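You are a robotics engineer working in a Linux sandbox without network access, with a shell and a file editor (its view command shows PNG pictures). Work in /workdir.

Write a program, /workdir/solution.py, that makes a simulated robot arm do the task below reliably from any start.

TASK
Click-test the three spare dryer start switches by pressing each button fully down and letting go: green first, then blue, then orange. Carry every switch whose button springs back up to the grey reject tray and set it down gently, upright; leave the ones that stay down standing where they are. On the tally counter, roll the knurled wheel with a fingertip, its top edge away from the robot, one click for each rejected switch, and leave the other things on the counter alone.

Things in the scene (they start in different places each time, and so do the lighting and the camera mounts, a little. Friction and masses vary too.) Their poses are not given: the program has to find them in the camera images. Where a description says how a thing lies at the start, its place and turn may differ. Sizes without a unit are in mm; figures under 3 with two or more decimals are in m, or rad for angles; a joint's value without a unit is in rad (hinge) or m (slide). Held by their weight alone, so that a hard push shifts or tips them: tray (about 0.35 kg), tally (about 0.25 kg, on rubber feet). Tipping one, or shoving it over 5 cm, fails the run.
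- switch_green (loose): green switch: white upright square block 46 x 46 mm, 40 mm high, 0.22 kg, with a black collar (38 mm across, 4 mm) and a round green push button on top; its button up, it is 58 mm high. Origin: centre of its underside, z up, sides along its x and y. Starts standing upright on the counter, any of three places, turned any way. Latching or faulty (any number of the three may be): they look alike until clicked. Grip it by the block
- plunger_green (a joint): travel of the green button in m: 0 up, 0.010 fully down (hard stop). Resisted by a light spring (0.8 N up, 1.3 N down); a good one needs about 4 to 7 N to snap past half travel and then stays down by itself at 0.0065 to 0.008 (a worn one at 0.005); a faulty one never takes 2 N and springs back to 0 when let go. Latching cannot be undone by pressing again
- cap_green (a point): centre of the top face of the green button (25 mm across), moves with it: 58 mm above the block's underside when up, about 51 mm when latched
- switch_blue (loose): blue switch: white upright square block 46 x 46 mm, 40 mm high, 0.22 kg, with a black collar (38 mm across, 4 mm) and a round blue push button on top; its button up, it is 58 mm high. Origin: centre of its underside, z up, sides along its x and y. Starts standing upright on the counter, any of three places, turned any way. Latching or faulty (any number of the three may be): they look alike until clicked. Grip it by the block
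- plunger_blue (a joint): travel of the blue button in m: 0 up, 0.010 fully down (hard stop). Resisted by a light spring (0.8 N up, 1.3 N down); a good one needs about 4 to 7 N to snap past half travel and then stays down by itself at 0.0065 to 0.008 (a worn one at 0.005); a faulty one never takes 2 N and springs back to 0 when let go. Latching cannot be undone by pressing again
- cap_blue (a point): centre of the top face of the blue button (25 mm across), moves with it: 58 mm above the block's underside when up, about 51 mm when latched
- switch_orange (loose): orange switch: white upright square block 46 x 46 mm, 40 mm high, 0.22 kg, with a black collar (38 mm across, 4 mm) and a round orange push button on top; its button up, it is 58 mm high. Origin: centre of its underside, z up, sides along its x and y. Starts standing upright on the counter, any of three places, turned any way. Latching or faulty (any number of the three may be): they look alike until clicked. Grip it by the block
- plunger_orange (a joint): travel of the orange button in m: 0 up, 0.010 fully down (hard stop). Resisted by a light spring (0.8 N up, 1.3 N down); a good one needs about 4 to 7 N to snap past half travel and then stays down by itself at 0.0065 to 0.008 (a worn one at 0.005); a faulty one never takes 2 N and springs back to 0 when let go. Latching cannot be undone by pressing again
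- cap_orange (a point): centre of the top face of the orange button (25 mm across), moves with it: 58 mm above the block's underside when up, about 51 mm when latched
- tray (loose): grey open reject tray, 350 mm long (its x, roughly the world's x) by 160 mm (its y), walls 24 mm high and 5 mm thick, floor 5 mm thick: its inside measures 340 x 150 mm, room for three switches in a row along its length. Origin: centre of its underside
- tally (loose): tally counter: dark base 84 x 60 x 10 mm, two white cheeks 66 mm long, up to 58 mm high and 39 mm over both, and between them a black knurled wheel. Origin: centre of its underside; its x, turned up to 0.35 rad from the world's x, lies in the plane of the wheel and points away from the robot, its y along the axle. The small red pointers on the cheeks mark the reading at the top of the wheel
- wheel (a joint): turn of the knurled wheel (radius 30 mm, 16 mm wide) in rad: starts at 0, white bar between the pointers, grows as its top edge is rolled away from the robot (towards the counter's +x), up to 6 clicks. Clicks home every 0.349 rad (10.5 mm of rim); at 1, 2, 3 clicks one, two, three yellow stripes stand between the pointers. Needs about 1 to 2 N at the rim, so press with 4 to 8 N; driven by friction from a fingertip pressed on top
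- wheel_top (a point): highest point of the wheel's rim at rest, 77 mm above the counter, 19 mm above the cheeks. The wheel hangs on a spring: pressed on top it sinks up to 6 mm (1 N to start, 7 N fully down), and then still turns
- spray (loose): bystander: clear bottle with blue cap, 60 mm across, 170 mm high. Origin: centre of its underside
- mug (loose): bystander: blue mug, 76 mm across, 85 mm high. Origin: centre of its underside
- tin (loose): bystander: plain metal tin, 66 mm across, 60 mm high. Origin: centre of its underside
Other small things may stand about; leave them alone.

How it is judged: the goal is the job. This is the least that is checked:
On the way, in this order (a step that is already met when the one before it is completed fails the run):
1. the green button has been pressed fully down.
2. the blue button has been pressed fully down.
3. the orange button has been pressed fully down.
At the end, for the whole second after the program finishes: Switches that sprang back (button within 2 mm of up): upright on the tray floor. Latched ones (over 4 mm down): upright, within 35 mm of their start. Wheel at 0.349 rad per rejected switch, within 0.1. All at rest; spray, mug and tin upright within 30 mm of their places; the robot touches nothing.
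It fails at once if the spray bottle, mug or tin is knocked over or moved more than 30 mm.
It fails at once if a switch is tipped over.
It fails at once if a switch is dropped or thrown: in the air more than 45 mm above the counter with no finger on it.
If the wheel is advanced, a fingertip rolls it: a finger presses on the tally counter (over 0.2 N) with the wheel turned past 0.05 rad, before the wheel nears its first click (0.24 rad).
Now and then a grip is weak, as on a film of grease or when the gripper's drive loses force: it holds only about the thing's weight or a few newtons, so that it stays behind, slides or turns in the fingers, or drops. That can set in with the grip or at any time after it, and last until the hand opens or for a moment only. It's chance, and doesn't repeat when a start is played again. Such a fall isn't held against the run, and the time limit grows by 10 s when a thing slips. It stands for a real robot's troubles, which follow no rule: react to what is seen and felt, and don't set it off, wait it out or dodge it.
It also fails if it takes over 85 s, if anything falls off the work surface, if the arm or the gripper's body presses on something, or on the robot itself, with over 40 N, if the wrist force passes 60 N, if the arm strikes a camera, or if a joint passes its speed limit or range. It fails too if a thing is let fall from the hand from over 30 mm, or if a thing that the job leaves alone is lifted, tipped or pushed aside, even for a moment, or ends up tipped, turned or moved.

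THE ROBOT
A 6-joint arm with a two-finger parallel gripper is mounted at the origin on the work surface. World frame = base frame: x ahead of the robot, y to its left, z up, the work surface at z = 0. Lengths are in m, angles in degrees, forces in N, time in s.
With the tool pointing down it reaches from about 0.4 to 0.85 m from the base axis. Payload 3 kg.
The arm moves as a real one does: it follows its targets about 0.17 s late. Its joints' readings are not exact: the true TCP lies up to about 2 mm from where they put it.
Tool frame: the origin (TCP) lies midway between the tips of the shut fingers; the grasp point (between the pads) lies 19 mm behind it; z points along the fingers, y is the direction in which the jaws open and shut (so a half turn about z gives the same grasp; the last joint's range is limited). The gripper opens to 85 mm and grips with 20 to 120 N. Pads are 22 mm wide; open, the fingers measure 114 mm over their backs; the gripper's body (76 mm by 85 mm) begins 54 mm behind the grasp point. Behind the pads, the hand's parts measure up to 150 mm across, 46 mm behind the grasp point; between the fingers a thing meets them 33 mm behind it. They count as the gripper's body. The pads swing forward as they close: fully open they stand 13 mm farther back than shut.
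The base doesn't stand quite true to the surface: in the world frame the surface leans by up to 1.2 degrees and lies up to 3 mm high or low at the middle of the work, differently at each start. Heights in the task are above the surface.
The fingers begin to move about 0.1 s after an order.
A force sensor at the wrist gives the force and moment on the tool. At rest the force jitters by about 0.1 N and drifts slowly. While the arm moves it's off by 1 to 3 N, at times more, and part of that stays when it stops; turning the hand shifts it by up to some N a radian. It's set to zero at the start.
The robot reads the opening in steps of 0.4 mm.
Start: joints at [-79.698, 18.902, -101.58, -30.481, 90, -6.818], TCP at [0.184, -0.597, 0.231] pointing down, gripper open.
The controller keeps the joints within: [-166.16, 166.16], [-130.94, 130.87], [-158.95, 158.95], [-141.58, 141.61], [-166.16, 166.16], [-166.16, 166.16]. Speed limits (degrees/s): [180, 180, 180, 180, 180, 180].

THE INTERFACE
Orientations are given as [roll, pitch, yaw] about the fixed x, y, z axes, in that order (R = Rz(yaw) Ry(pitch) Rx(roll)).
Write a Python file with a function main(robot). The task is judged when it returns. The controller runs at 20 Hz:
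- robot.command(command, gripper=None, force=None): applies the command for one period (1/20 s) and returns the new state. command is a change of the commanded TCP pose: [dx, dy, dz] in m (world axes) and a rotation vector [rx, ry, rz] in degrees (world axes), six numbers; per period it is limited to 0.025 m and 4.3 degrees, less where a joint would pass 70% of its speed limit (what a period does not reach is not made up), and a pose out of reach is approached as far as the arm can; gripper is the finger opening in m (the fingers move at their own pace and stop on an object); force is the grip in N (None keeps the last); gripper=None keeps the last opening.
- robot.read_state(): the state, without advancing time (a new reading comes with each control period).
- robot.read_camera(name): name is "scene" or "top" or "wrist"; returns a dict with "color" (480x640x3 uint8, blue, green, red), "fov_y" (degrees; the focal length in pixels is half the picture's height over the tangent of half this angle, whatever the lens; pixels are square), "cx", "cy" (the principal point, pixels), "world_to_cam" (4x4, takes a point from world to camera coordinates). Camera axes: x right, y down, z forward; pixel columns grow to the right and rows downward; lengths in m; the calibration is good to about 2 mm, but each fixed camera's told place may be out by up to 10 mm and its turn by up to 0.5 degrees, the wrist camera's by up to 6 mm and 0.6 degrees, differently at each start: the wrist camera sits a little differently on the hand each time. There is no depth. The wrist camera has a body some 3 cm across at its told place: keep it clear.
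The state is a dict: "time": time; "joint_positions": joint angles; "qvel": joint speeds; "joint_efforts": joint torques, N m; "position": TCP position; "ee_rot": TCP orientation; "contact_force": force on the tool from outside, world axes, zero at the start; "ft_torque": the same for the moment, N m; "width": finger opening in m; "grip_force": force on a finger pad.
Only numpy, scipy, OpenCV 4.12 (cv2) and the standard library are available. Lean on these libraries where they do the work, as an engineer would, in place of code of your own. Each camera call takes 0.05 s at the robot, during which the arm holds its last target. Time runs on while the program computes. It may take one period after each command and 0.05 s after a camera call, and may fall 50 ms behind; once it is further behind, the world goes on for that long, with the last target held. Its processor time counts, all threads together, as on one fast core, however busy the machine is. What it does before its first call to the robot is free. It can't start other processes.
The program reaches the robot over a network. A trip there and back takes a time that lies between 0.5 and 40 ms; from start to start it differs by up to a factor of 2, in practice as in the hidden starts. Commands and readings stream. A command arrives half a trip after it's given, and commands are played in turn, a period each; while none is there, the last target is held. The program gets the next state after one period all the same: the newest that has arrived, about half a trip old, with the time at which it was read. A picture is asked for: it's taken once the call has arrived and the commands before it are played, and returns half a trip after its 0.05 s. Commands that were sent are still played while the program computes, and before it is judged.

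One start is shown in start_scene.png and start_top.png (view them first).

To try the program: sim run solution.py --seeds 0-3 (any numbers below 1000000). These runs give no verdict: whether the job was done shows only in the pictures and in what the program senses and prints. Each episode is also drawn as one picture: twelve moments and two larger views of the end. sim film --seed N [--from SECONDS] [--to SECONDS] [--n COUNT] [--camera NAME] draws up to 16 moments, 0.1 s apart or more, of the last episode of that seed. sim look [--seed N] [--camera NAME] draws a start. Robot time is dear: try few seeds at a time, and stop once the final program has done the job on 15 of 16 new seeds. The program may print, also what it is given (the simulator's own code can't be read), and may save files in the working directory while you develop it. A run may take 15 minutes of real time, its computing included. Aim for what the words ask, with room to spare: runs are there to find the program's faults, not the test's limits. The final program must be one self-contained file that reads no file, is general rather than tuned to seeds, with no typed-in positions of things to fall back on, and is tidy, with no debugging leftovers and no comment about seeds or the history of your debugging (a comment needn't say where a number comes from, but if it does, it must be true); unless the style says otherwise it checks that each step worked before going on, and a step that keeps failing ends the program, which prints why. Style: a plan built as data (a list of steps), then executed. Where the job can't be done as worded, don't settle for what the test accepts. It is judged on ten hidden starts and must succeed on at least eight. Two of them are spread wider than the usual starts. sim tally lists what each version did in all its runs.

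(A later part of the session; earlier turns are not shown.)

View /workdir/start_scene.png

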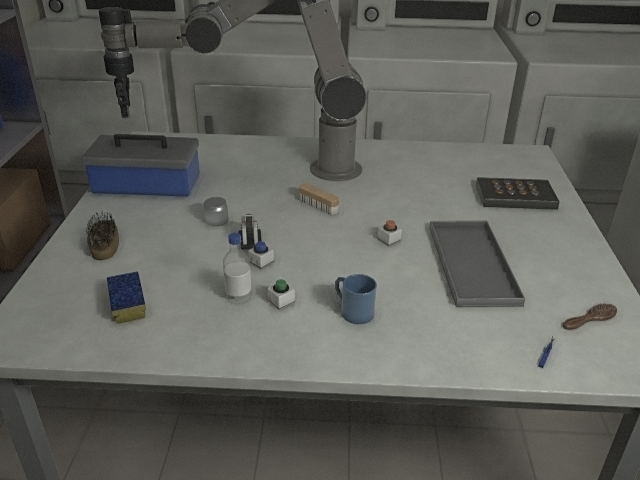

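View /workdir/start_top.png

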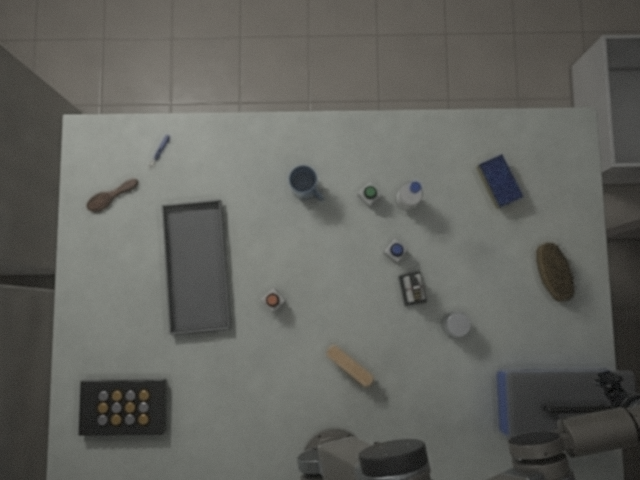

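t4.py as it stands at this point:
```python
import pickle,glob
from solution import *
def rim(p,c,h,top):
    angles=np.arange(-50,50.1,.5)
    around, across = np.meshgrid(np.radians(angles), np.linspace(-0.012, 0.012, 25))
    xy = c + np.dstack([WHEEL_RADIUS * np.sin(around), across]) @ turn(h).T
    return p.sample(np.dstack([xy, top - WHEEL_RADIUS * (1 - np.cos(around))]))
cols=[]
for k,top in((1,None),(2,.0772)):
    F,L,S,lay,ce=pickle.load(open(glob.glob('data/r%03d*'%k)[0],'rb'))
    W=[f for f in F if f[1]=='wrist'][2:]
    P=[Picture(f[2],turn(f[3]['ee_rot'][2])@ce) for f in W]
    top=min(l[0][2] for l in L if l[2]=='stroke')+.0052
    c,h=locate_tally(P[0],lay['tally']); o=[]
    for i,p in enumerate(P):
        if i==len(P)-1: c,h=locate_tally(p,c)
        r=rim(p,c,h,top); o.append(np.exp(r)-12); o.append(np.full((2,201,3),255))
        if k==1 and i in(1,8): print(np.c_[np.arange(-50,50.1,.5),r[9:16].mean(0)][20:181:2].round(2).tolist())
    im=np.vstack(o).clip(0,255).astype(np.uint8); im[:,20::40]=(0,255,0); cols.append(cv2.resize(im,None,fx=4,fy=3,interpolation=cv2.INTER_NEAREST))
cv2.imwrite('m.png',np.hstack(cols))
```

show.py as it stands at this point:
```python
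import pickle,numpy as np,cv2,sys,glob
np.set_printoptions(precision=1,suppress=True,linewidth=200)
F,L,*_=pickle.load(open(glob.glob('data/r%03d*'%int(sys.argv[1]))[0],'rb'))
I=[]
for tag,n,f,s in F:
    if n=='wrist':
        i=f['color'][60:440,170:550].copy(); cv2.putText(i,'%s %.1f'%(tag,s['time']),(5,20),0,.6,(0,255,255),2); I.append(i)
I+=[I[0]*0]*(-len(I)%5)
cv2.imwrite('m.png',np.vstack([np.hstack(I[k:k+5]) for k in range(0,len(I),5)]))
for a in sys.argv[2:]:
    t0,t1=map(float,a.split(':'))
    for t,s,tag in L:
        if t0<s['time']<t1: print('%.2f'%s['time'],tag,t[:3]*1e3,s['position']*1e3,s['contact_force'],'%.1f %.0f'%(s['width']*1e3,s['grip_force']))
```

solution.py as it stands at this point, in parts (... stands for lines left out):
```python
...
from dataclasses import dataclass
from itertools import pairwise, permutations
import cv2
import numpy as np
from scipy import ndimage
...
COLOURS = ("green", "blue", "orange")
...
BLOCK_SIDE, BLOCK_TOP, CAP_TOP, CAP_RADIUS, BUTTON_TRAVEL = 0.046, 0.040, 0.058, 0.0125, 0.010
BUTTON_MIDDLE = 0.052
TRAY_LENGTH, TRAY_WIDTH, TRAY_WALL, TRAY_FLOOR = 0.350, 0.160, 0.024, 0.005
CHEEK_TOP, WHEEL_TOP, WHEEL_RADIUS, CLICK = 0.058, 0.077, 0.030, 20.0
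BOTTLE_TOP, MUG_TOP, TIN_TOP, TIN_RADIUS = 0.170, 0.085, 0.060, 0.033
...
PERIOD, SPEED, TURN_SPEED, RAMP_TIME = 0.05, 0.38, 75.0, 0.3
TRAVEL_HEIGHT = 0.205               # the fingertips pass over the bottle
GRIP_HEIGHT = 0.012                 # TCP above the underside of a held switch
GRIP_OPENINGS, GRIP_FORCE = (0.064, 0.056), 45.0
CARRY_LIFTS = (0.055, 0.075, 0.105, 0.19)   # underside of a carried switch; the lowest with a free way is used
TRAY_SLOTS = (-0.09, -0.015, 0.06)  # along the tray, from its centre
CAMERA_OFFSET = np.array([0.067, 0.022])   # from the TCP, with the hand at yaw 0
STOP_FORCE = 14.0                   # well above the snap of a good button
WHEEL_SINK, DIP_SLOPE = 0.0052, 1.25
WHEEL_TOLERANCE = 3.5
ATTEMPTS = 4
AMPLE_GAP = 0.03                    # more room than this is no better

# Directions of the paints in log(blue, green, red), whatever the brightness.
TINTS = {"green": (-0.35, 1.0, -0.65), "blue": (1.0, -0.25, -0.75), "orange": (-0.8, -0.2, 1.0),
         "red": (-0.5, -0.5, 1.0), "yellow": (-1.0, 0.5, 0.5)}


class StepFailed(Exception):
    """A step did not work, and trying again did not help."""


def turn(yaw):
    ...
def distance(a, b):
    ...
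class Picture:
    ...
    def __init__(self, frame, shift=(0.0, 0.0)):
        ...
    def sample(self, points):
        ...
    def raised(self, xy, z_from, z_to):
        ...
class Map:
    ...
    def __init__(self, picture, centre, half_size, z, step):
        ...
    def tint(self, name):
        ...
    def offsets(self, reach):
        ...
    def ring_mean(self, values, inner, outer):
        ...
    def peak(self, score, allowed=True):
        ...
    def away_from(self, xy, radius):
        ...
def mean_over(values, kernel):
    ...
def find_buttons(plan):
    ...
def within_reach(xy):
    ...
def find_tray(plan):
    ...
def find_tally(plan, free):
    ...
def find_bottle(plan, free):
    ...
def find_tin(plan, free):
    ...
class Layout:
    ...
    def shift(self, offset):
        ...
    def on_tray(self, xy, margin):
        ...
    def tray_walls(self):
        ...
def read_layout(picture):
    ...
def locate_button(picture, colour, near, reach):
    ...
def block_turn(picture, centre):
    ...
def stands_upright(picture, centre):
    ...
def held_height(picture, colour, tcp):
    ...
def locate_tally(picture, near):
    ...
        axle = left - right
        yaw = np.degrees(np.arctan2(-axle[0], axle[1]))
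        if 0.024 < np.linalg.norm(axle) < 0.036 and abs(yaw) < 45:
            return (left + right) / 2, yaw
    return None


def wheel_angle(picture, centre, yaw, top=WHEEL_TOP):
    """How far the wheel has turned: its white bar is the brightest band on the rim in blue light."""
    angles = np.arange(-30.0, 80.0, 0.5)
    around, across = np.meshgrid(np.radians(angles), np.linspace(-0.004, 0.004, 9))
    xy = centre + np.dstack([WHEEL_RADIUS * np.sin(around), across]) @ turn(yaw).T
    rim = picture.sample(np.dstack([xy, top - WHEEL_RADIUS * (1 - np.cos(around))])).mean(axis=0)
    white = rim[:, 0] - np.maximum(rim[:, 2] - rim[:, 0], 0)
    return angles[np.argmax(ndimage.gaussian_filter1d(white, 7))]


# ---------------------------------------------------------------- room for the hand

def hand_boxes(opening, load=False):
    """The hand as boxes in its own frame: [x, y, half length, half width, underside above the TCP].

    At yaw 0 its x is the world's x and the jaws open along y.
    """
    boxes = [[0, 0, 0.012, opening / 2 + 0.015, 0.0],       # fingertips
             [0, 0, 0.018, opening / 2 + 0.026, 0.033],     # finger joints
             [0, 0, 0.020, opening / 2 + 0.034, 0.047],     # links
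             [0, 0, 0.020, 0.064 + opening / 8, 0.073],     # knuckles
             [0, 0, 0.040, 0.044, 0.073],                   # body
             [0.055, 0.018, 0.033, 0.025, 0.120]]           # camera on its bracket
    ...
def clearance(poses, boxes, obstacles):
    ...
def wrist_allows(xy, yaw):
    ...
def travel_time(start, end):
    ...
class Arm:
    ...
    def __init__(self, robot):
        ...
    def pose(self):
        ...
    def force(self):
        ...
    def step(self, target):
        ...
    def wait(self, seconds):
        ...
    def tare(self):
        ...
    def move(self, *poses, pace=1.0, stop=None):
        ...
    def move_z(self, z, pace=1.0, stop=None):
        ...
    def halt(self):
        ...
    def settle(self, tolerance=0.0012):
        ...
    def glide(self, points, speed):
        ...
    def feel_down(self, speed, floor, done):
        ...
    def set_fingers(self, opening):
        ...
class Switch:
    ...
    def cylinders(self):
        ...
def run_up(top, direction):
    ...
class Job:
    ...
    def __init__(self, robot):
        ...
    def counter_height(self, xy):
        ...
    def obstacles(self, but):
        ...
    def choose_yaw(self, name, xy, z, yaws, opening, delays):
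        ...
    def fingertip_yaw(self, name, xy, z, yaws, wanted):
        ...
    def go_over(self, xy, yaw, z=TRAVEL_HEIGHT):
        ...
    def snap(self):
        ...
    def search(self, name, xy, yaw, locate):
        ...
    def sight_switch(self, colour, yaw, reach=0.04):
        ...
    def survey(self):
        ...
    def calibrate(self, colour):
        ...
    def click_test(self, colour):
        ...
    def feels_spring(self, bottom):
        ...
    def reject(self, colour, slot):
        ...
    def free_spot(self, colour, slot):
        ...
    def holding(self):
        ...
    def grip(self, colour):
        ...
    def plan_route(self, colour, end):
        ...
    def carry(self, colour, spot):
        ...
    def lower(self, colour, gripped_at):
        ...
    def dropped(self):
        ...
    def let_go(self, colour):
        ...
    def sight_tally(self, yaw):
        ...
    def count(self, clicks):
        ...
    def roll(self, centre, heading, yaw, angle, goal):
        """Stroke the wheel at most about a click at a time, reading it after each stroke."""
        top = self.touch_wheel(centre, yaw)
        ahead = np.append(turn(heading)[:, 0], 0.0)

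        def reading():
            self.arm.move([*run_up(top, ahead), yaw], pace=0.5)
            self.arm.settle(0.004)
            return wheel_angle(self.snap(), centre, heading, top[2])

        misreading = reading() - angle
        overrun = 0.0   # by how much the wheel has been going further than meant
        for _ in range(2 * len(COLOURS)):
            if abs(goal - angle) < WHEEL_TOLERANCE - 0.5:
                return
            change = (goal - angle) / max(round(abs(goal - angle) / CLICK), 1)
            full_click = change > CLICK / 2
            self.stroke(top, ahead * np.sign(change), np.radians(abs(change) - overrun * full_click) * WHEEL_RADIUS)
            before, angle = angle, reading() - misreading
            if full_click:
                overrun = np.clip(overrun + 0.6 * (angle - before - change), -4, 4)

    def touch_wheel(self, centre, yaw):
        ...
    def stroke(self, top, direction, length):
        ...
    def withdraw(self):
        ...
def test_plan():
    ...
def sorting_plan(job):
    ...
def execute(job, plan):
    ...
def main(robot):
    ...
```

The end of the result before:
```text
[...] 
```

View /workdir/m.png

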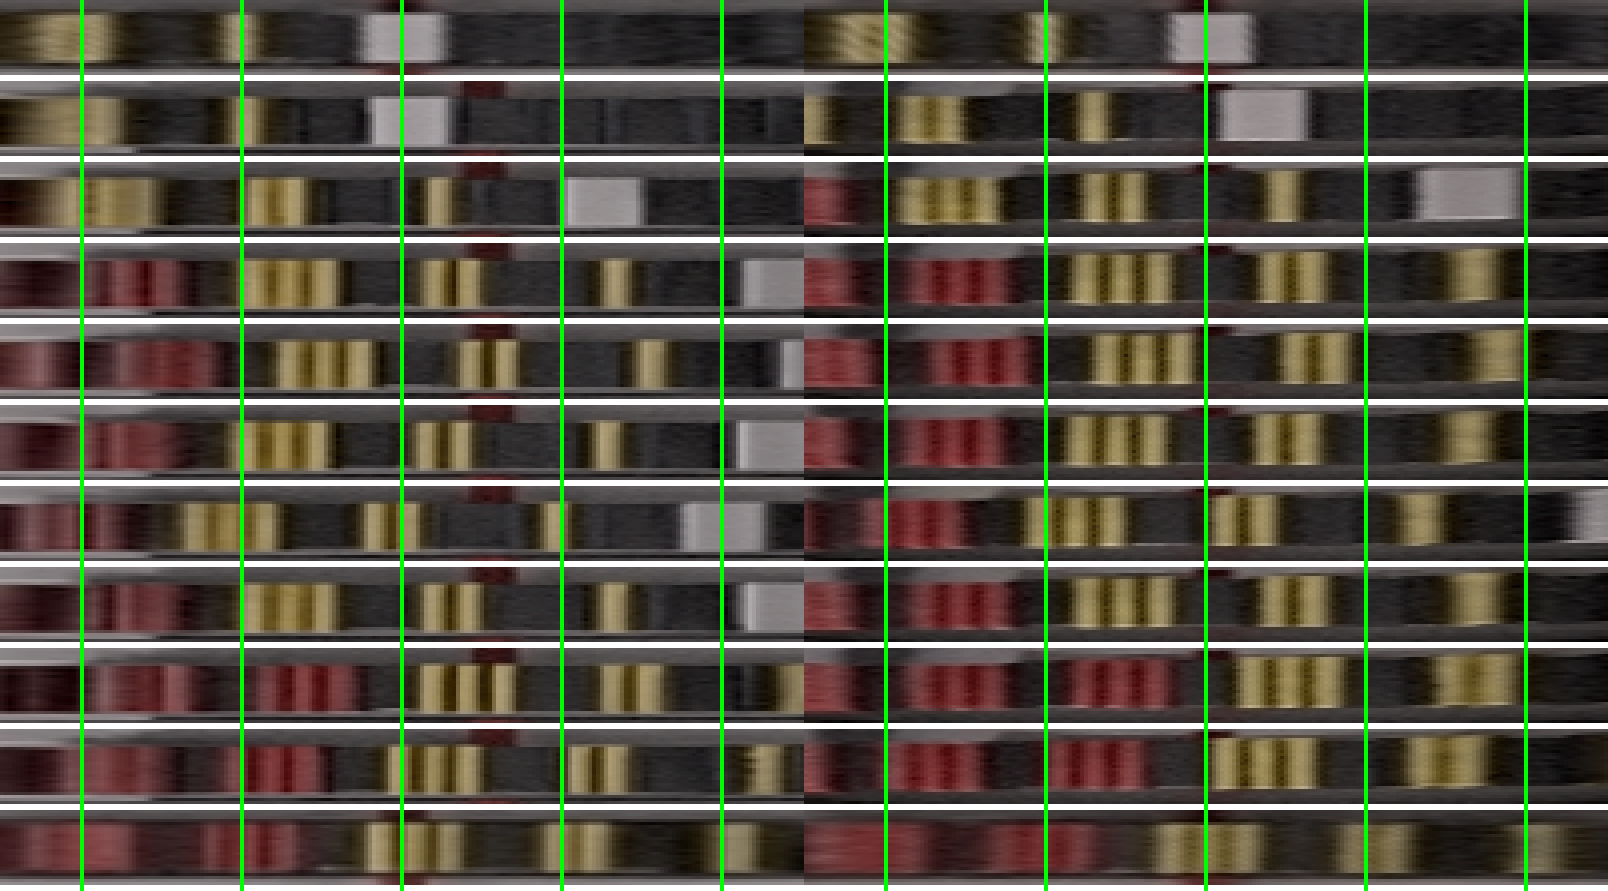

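```bash
cd /workdir; cat > ed.py <<'E'
s=open('solution.py').read()
def rep(a,b):
    global s
    assert s.count(a)>=1,a
    s=s.replace(a,b)
def between(a,b,new):
    global s
    i=s.index(a); j=s.index(b,i); s=s[:i]+new+s[j:]
def save(): open('solution.py','w').write(s)
E
python3 - <<'E'
exec(open('ed.py').read())
between("def wheel_angle(","# ---------------------------------------------------------------- room",'''def wheel_angle(picture, centre, yaw, top=WHEEL_TOP):
    """How far the wheel has turned, by matching the marks near the top of its rim with the known ones."""
    step, window = 0.25, 28
    around, across = np.meshgrid(np.radians(np.arange(-window, window, step)), np.linspace(-0.004, 0.004, 9))
    xy = centre + np.dstack([WHEEL_RADIUS * np.sin(around), across]) @ turn(yaw).T
    seen = picture.sample(np.dstack([xy, top - WHEEL_RADIUS * (1 - np.cos(around))])).mean(axis=0)
    rim = np.arange(-120 - window, 15 + window, step)
    painted = np.zeros((len(rim), 3), np.float32)
    for click, (width, colour) in enumerate(WHEEL_MARKS):
        painted[np.abs(rim + click * CLICK) < width / 2] = colour
    painted = ndimage.gaussian_filter1d(painted, 1 / step, axis=0)
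    match = cv2.matchTemplate(painted[None], seen[None], cv2.TM_CCOEFF_NORMED)[0]
    if match.max() < 0.5:
        raise StepFailed("the marks on the wheel cannot be read")
    return -(rim[np.argmax(match)] + window)


''')
rep('''         "red": (-0.5, -0.5, 1.0), "yellow": (-1.0, 0.5, 0.5)}
''','''         "red": (-0.5, -0.5, 1.0)}

# The mark on the wheel for each click: its width in degrees and its log colour over the black rim's.
WHITE, YELLOW, RED = (1.2, 1.2, 1.2), (0.45, 0.9, 1.0), (0.1, 0.1, 0.8)
WHEEL_MARKS = ((10, WHITE), (4, YELLOW), (8, YELLOW), (12, YELLOW), (12, RED), (12, RED), (12, RED))
''')
rep("overrun = 0.0   # by how much the wheel has been going further than meant","overrun = 2.0   # the fingertips leave the rim a little late; each stroke refines this")
rep("-4, 4)","-2, 6)")
save()
E
sed -i 's/^        if k==1.*$/        print(wheel_angle(p,c,h,top),end=" ")/' t4.py; python3 t4.py; cat solution.py wrap.py > dev.py; sim run dev.py --seeds 1-3
```

```text
-0.0 0.75 24.5 46.25 50.5 45.25 38.75 46.0 68.0 64.0 61.5 0.25 6.75 29.5 50.25 53.0 49.75 45.0 50.5 70.75 67.5 60.5 seed 1: ran (75.1 s, 0.23 s of it while the program computed)
  peaks (forces smoothed over 0.04 s; joint_speed as a share of its limit): {'wrist_N': 21.92, 'joint_speed': 0.45}
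  printed:
       calibrate green 0.0-5.2 Fmax [2.7 2.4 2.8] -> None
    green: sprang back (most force before the stop 1.4 N)
       click_test green 5.2-10.8 Fmax [ 4.2  1.5 19.6] -> None
    blue: sprang back (most force before the stop 1.2 N)
       click_test blue 10.8-17.7 Fmax [ 3.9  2.6 22.3] -> None
    orange: sprang back (most force before the stop 1.5 N)
       click_test orange 17.7-23.9 Fmax [ 4.3  1.8 20.6] -> None
         tight green yaw -16 gap 7.0 0.064
       grip green 23.9-27.7 Fmax [ 2.8  2.9 14.1] -> True
          held_height 0.006
          held_height 0.007
       lower green 29.3-31.2 Fmax [1.8 0.5 9. ] -> None
       let_go green 31.2-32.7 Fmax [1.9 1.2 6.2] -> None
       grip orange 32.7-36.2 Fmax [ 1.9  2.5 12.3] -> True
          held_height 0.0015
          held_height 0.0015
       lower orange 38.2-39.9 Fmax [ 2.1  1.  11.5] -> None
       let_go orange 39.9-41.4 Fmax [1.8 1.7 6.9] -> None
       grip blue 41.4-45.4 Fmax [ 1.6  2.6 16.3] -> True
          held_height 0.0035
          held_height 0.0035
       lower blue 48.0-49.8 Fmax [ 2.5  0.9 13.8] -> None
       let_go blue 49.8-51.4 Fmax [2.  1.2 8.3] -> None
          wheel_angle 1.75
          wheel_angle 3.75
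       stroke  57.4-59.9 Fmax [2.5 1.7 4.2] -> None
          wheel_angle 23.5
       stroke  60.7-63.2 Fmax [2.1 2.3 4.1] -> None
          wheel_angle 64.75
          wheel_angle -15.0
          wheel_angle -15.0
       stroke  69.3-71.8 Fmax [1.7 1.9 4.1] -> None
    stopped in step count: the marks on the wheel cannot be read
       camerr [ 2.559 -5.851]
        data/r005_46.pkl
seed 2: ran (62.3 s, 0.24 s of it while the program computed)
  peaks (forces smoothed over 0.04 s; joint_speed as a share of its limit): {'wrist_N': 28.24, 'joint_speed': 0.6}
  printed:
       calibrate green 0.0-4.8 Fmax [2.2 3.1 2.4] -> None
    green: sprang back (most force before the stop 1.5 N)
       click_test green 4.8-10.2 Fmax [ 7.8  2.  27.9] -> None
    blue: sprang back (most force before the stop 1.2 N)
       click_test blue 10.2-16.5 Fmax [ 6.3  1.7 20.9] -> None
    orange: stayed down (most force before the stop 6.2 N)
       click_test orange 16.5-23.2 Fmax [ 6.1  3.1 24.4] -> None
       grip blue 23.2-26.8 Fmax [ 2.1  2.9 11.7] -> True
          held_height 0.0025
          held_height 0.002
       lower blue 28.9-30.9 Fmax [ 3.1  1.  11.6] -> None
       let_go blue 30.9-32.4 Fmax [2.6 1.8 9.3] -> None
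       grip green 32.4-36.1 Fmax [ 4.8  1.8 21. ] -> True
          held_height 0.003
          held_height 0.0035
       lower green 38.4-40.1 Fmax [ 3.5  1.3 13.3] -> None
       let_go green 40.1-41.7 Fmax [ 2.5  1.4 10.6] -> None
          wheel_angle 0.25
          wheel_angle 1.0
       stroke  47.8-50.1 Fmax [2.  1.9 5.1] -> None
          wheel_angle 23.5
       stroke  51.0-53.5 Fmax [1.9 1.6 4.1] -> None
          wheel_angle 42.0
          wheel_angle -15.0
    stopped in step count: the marks on the wheel cannot be read
       camerr [3.737 0.684]
        data/r003_46.pkl
seed 3: ran (63.98 s, 0.18 s of it while the program computed)
  peaks (forces smoothed over 0.04 s; joint_speed as a share of its limit): {'wrist_N': 28.89, 'joint_speed': 0.54}
  printed:
       calibrate green 0.0-4.9 Fmax [2.4 3.  2.8] -> None
    green: sprang back (most force before the stop 1.3 N)
       click_test green 4.9-10.4 Fmax [ 6.3  2.1 23. ] -> None
    blue: stayed down (most force before the stop 7.1 N)
       click_test blue 10.4-17.4 Fmax [ 5.6  3.2 24.5] -> None
    orange: sprang back (most force before the stop 1.5 N)
       click_test orange 17.4-24.4 Fmax [ 7.6  2.8 28.8] -> None
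       grip orange 24.4-28.1 Fmax [ 4.5  2.1 25.7] -> True
          held_height 0.0085
          held_height 0.0085
       lower orange 30.1-32.1 Fmax [ 3.3  2.3 16.2] -> None
       let_go orange 32.1-33.7 Fmax [ 2.4  2.  12.5] -> None
       grip green 33.7-37.7 Fmax [ 2.4  1.8 16.4] -> True
          held_height 0.011
          held_height 0.0105
       lower green 40.3-42.1 Fmax [2.1 1.1 9.5] -> None
       let_go green 42.1-43.7 Fmax [1.8 1.4 8.4] -> None
          wheel_angle -0.25
          wheel_angle 0.5
       stroke  49.8-52.2 Fmax [1.5 2.3 4.7] -> None
          wheel_angle 23.5
       stroke  53.0-55.6 Fmax [2.1 2.3 4. ] -> None
          wheel_angle 41.25
          wheel_angle 43.75
    stopped in step count: the marks on the wheel cannot be read
       camerr [-0.288 -1.386]
        data/r004_46.pkl
seed 1 drawn, picture: /workdir/pics/film_9_1.png
seed 2 drawn, picture: /workdir/pics/film_9_2.png
seed 3 drawn, picture: /workdir/pics/film_9_3.png
3 run
```

```bash
cd /workdir; python3 - <<'E'
import pickle,glob,cv2,numpy as np
o=[]
for k in(5,3,4):
    F=pickle.load(open(glob.glob('data/r%03d*'%k)[0],'rb'))[0]
    W=[f for f in F if f[0] in('sight_tally','roll')][:7]
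    for i,f in enumerate(W):
        im=f[2]['color']; o.append(cv2.resize(im[75:205,270:380] if f[0]!='roll' else im[130:312,275:429],(275,325),interpolation=cv2.INTER_CUBIC))
    o+=[o[0]*0]*(7-len(W))
cv2.imwrite('m.png',np.vstack([np.hstack(o[k:k+7]) for k in range(0,21,7)]))
E
```

View /workdir/m.png

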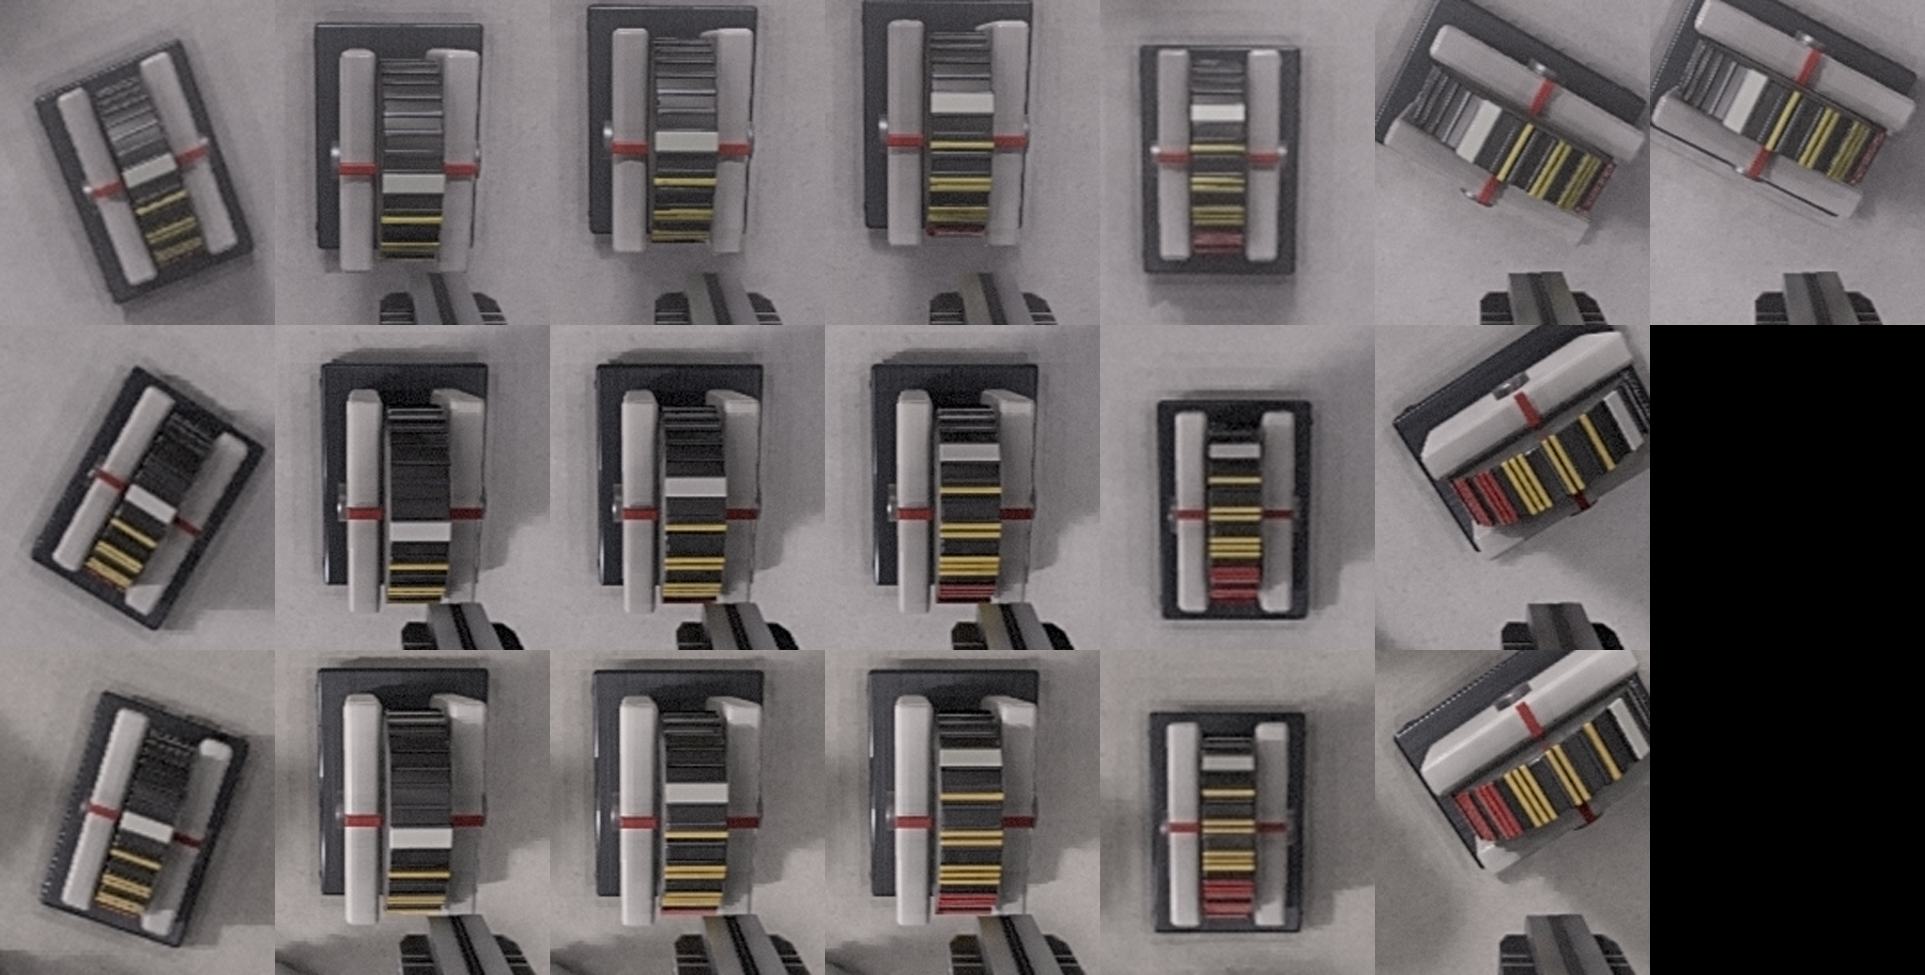

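```bash
cd /workdir; python3 show.py 5 55.6:56.6 58.2:59.7 61.5:63; python3 show.py 3 48.6:50
```

```text
55.61 touch_wheel [ 564.6 -373.9   82.4] [ 564.8 -374.2   85. ] [-0.1  0.7  0.3] 0.0 0
55.66 touch_wheel [ 564.6 -373.9   81.7] [ 564.8 -374.1   84.4] [-0.   0.8  0.2] 0.0 0
55.71 touch_wheel [ 564.6 -373.9   81.1] [ 564.8 -374.1   83.8] [0.3 0.6 0. ] 0.0 0
55.76 touch_wheel [ 564.6 -373.9   80.4] [ 564.7 -374.1   83.1] [-0.1  0.5  0.3] 0.0 0
55.81 touch_wheel [ 564.6 -373.9   79.8] [ 564.7 -374.1   82.5] [0.3 0.5 0.3] 0.0 0
55.86 touch_wheel [ 564.6 -373.9   79.1] [ 564.7 -374.1   81.8] [0.1 0.5 0.3] 0.0 0
55.91 touch_wheel [ 564.6 -373.9   78.5] [ 564.7 -374.1   81.2] [-0.1  0.9  0.1] 0.0 0
55.96 touch_wheel [ 564.6 -373.9   77.8] [ 564.7 -374.1   80.5] [ 0.   0.8 -0.1] 0.0 0
56.01 touch_wheel [ 564.6 -373.9   77.2] [ 564.7 -374.1   79.9] [-0.   0.6  0.2] 0.0 0
56.06 touch_wheel [ 564.6 -373.9   76.5] [ 564.7 -374.1   79.2] [0.1 0.8 0.2] 0.0 0
56.11 touch_wheel [ 564.6 -373.9   75.9] [ 564.7 -374.1   78.6] [0.4 0.5 0.2] 0.0 0
56.16 touch_wheel [ 564.6 -373.9   75.2] [ 564.7 -374.1   77.9] [0.1 0.7 0.2] 0.0 0
56.21 touch_wheel [ 564.6 -373.9   74.6] [ 564.8 -374.1   77.3] [0.  0.5 1. ] 0.0 0
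56.26 touch_wheel [ 564.6 -373.9   73.9] [ 564.8 -374.1   76.7] [0.1 0.9 1.4] 0.0 1
56.31 touch_wheel [ 564.6 -373.9   73.3] [ 564.8 -374.2   76.1] [-0.6  1.2  1.8] 0.0 1
56.36 touch_wheel [ 564.6 -373.9   72.6] [ 564.8 -374.2   75.5] [-0.5  1.8  2.8] 0.0 1
56.41 touch_wheel [ 564.6 -373.9   76.2] [ 564.9 -374.2   74.9] [-0.5  1.6  3.1] 0.0 2
56.46 touch_wheel [ 564.6 -373.9   83.5] [ 564.8 -374.2   74.7] [-0.2  1.4  3.4] 0.0 2
56.51 touch_wheel [ 564.6 -373.9   87.2] [ 564.8 -374.2   74.7] [-0.3  1.6  3.5] 0.0 2
56.56 touch_wheel [ 564.6 -373.9   87.2] [ 564.7 -374.1   75.8] [0.4 0.1 1. ] 0.0 1
58.23 stroke [ 557.5 -376.8   81. ] [ 553.  -379.7   85.4] [-0.2  1.  -0.4] 0.0 0
58.27 stroke [ 558.5 -376.4   79.7] [ 554.6 -379.    84.7] [-0.   1.   0.1] 0.0 0
58.33 stroke [ 559.  -376.2   79. ] [ 556.  -378.2   83.6] [ 0.3  1.1 -0.1] 0.0 0
58.38 stroke [ 559.5 -375.9   78.2] [ 557.  -377.5   82.3] [0.1 0.8 0.3] 0.0 0
58.42 stroke [ 560.1 -375.7   77.5] [ 557.8 -376.9   81. ] [0.2 0.6 0.3] 0.0 0
58.48 stroke [ 560.6 -375.5   76.8] [ 558.5 -376.4   79.9] [-0.5  0.1  0.4] 0.0 0
58.52 stroke [ 561.1 -375.3   76.1] [ 559.  -376.    78.8] [0.1 0.6 0.1] 0.0 0
58.58 stroke [ 561.7 -375.1   75.4] [ 559.4 -375.6   77.8] [0.5 0.4 0.3] 0.0 0
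58.62 stroke [ 562.2 -374.9   74.6] [ 559.9 -375.3   76.8] [ 0.5 -0.6  1.5] 0.0 1
58.67 stroke [ 562.7 -374.6   73.9] [ 560.6 -375.2   76.3] [-0.3  0.7  2.3] 0.0 1
58.73 stroke [ 563.3 -374.4   73.2] [ 561.3 -375.    75.8] [-0.5  1.6  2.8] 0.0 1
58.77 stroke [ 563.8 -374.2   72.5] [ 561.9 -374.9   75.1] [-1.4  1.1  3. ] 0.0 1
58.83 stroke [ 564.4 -374.    72. ] [ 562.6 -374.7   74.6] [-0.6  2.2  3.2] 0.0 2
58.88 stroke [ 565.2 -373.7   72.3] [ 563.2 -374.5   74. ] [-1.1  2.4  4. ] -0.0 2
58.92 stroke [ 565.7 -373.5   73. ] [ 563.8 -374.3   73.5] [-1.7  2.   4.4] 0.0 2
58.98 stroke [ 566.2 -373.2   73.7] [ 564.4 -374.2   73.3] [-2.4  1.5  4.3] 0.0 2
59.02 stroke [ 566.8 -373.    74.4] [ 565.2 -374.2   73.7] [-2.1  0.8  3.8] 0.0 2
59.08 stroke [ 567.3 -372.8   75.2] [ 566.  -374.2   74.3] [-2.3  0.6  3.2] 0.0 2
59.12 stroke [ 567.8 -372.6   75.9] [ 566.8 -374.2   74.9] [-1.9  0.6  3.1] 0.0 1
59.17 stroke [ 568.4 -372.4   76.6] [ 567.6 -374.1   75.5] [-1.1  0.8  2.2] 0.0 1
59.23 stroke [ 568.9 -372.2   77.3] [ 568.1 -373.9   75.7] [-1.3 -0.6  2.4] 0.0 1
59.27 stroke [ 569.4 -371.9   78. ] [ 568.3 -373.4   75.5] [-0.5 -0.4  2.7] 0.0 1
59.33 stroke [ 570.  -371.7   78.8] [ 568.5 -372.9   75.3] [-0.7 -0.9  2.7] 0.0 1
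59.38 stroke [ 570.5 -371.5   79.5] [ 568.7 -372.5   75.2] [-1.  -0.9  3. ] 0.0 1
59.42 stroke [ 571.  -371.3   80.2] [ 569.  -372.    75.2] [-0.7 -1.   2.6] 0.0 1
59.48 stroke [ 571.6 -371.1   80.9] [ 569.3 -371.6   75.5] [-0.8 -0.4  1.9] 0.0 1
59.52 stroke [ 572.5 -370.7   82.1] [ 569.9 -371.3   76.6] [-0.6  0.3  0.9] 0.0 0
59.58 stroke [ 573.4 -370.3   83.3] [ 570.5 -371.    77.8] [ 0.3  1.  -0.2] 0.0 0
59.62 stroke [ 574.4 -370.    84.5] [ 571.4 -370.8   79.3] [0.2 0.4 0.4] 0.0 0
59.67 stroke [ 575.3 -369.6   85.8] [ 572.3 -370.5   80.8] [0.2 1.4 0. ] 0.0 0
61.54 stroke [ 558.6 -376.3   79.7] [ 554.8 -379.    84.8] [-0.2  0.3  0.1] 0.0 0
61.59 stroke [ 559.1 -376.1   79. ] [ 556.1 -378.2   83.7] [0.3 0.2 0.1] 0.0 0
61.64 stroke [ 559.6 -375.9   78.2] [ 557.2 -377.5   82.4] [-0.3  0.4 -0.1] 0.0 0
61.69 stroke [ 560.2 -375.7   77.5] [ 558.  -377.    81.1] [-0.   0.  -0.1] 0.0 0
61.74 stroke [ 560.7 -375.5   76.8] [ 558.6 -376.5   80. ] [ 0.3  0.1 -0.1] 0.0 0
61.79 stroke [ 561.2 -375.3   76.1] [ 559.2 -376.    78.9] [0.5 0.6 0.4] 0.0 0
61.84 stroke [ 561.7 -375.1   75.4] [ 559.6 -375.6   77.9] [0.5 0.5 0.2] 0.0 0
61.89 stroke [ 562.3 -374.8   74.7] [ 560.  -375.3   76.9] [-0.5  0.3  1.6] 0.0 0
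61.94 stroke [ 562.8 -374.6   74. ] [ 560.4 -375.    76. ] [-1.   0.2  2.1] 0.0 1
61.99 stroke [ 563.3 -374.4   73.3] [ 561.  -374.9   75.5] [-1.4  0.3  2.6] -0.0 1
62.04 stroke [ 563.9 -374.2   72.5] [ 561.8 -374.9   75. ] [-1.4  0.3  3. ] -0.0 1
62.09 stroke [ 564.5 -374.    72. ] [ 562.4 -374.8   74.5] [-2.  -0.2  3.6] -0.0 2
62.14 stroke [ 565.1 -373.7   72.4] [ 563.1 -374.6   73.9] [0.4 1.2 3.8] -0.0 2
62.19 stroke [ 565.7 -373.5   73.1] [ 563.9 -374.4   73.6] [0.5 1.5 4.2] -0.0 2
62.24 stroke [ 566.2 -373.3   73.8] [ 564.5 -374.1   73.4] [-0.4  1.6  4.2] -0.0 2
62.29 stroke [ 566.7 -373.    74.5] [ 565.3 -373.9   73.7] [-1.   2.4  3.9] -0.0 2
62.34 stroke [ 567.2 -372.8   75.2] [ 566.1 -373.9   74.3] [-0.9  2.6  3.1] 0.0 2
62.39 stroke [ 567.8 -372.6   75.9] [ 566.8 -373.8   74.8] [-0.8  2.4  2.5] 0.0 1
62.44 stroke [ 568.3 -372.4   76.6] [ 567.6 -373.8   75.5] [-0.7  2.3  1.8] 0.0 1
62.49 stroke [ 568.8 -372.2   77.4] [ 568.1 -373.6   75.7] [-0.2  0.9  1.9] 0.0 1
62.54 stroke [ 569.4 -372.    78.1] [ 568.2 -373.3   75.5] [ 0.4 -0.8  2.4] 0.0 1
62.59 stroke [ 569.9 -371.8   78.8] [ 568.4 -373.    75.4] [ 0.7 -1.5  2.5] 0.0 1
62.64 stroke [ 570.4 -371.6   79.5] [ 568.7 -372.6   75.4] [ 0.4 -1.3  2.5] 0.0 1
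62.69 stroke [ 571.  -371.3   80.2] [ 568.9 -372.2   75.3] [ 0.6 -1.6  2.8] 0.0 1
62.74 stroke [ 571.5 -371.1   80.9] [ 569.2 -371.7   75.6] [-0.  -1.1  1.2] 0.0 1
62.79 stroke [ 572.4 -370.8   82.1] [ 569.7 -371.5   76.6] [-0.4  0.   0.6] 0.0 0
62.84 stroke [ 573.3 -370.4   83.3] [ 570.4 -371.1   77.8] [ 0.2  0.8 -0.5] 0.0 0
62.89 stroke [ 574.3 -370.    84.5] [ 571.2 -370.8   79.2] [-0.1  0.6 -0.1] 0.0 0
62.94 stroke [ 575.2 -369.6   85.8] [ 572.1 -370.6   80.7] [0.1 0.5 0.5] 0.0 0
62.99 stroke [ 576.1 -369.3   87. ] [ 573.1 -370.3   82.3] [0.2 0.6 0.5] 0.0 0
48.65 stroke [ 455.2 -356.6   71.4] [ 452.3 -355.9   75.5] [-0.2  0.8 -0.5] 0.0 0
48.70 stroke [ 455.7 -356.9   70.7] [ 453.1 -356.1   74.3] [ 0.2  0.6 -0.4] 0.0 0
48.75 stroke [ 456.2 -357.2   69.9] [ 453.8 -356.3   73.2] [ 0.3  0.4 -0.3] 0.0 0
48.80 stroke [ 456.7 -357.6   69.2] [ 454.4 -356.5   72. ] [ 0.3  0.1 -0.4] 0.0 0
48.85 stroke [ 457.2 -357.9   68.4] [ 454.8 -356.7   71. ] [-0.4  0.6  0.6] 0.0 0
48.90 stroke [ 457.8 -358.2   67.6] [ 455.3 -356.9   70. ] [-0.3  0.   1.4] 0.0 1
48.95 stroke [ 458.3 -358.5   66.9] [ 455.7 -357.1   69.1] [-0.7 -0.1  2.3] 0.0 1
49.00 stroke [ 458.8 -358.8   66.1] [ 456.1 -357.3   68.1] [-1.2 -0.2  3.3] 0.0 2
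49.05 stroke [ 459.3 -359.1   65.4] [ 456.9 -357.8   67.6] [-1.5  0.2  3.8] 0.0 2
49.10 stroke [ 460.1 -359.6   65.2] [ 457.6 -358.2   67.1] [-0.7  0.6  4.5] -0.0 2
49.15 stroke [ 460.7 -359.9   65.8] [ 458.3 -358.7   66.6] [-1.2  1.2  4.8] -0.0 2
49.20 stroke [ 461.2 -360.2   66.6] [ 458.9 -359.    66.3] [-2.   1.5  5. ] -0.0 3
49.25 stroke [ 461.8 -360.5   67.4] [ 459.8 -359.6   66.5] [-0.   0.4  4.7] -0.0 2
49.30 stroke [ 462.3 -360.9   68.1] [ 460.8 -360.2   67.3] [1.1 1.2 3.5] -0.0 2
49.35 stroke [ 462.8 -361.2   68.9] [ 461.7 -360.9   68.1] [0.7 1.7 2.8] 0.0 2
49.40 stroke [ 463.3 -361.5   69.6] [ 462.5 -361.5   68.9] [1.  1.5 3.1] 0.0 1
49.45 stroke [ 463.8 -361.8   70.4] [ 462.8 -361.5   68.7] [0.7 1.  2.3] 0.0 1
49.50 stroke [ 464.4 -362.1   71.2] [ 462.9 -361.5   68.5] [0.2 0.3 2.5] 0.0 1
49.55 stroke [ 464.9 -362.4   71.9] [ 463.1 -361.6   68.4] [0.3 0.3 3. ] 0.0 1
49.60 stroke [ 465.4 -362.7   72.7] [ 463.3 -361.7   68.3] [ 0. -0.  3.] 0.0 2
49.65 stroke [ 465.9 -363.    73.4] [ 463.5 -361.8   68.4] [-0.4  0.1  2.5] 0.0 1
49.70 stroke [ 466.5 -363.3   74.2] [ 464.  -362.1   69.3] [-0.1  0.4  1.7] 0.0 1
49.75 stroke [ 467.3 -363.9   75.4] [ 464.6 -362.4   70.4] [-0.2  0.1  0.8] 0.0 0
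49.80 stroke [ 468.2 -364.4   76.6] [ 465.2 -362.7   71.6] [ 0.1  0.5 -0.4] 0.0 0
49.85 stroke [ 469.  -364.9   77.8] [ 465.9 -363.2   72.9] [-0.3  0.2 -0.3] 0.0 0
49.90 stroke [ 469.9 -365.4   79. ] [ 466.8 -363.7   74.4] [-0.   0.1  0. ] 0.0 0
49.95 stroke [ 470.8 -365.9   80.2] [ 467.7 -364.3   75.9] [ 0.5 -0.1  0. ] 0.0 0
```

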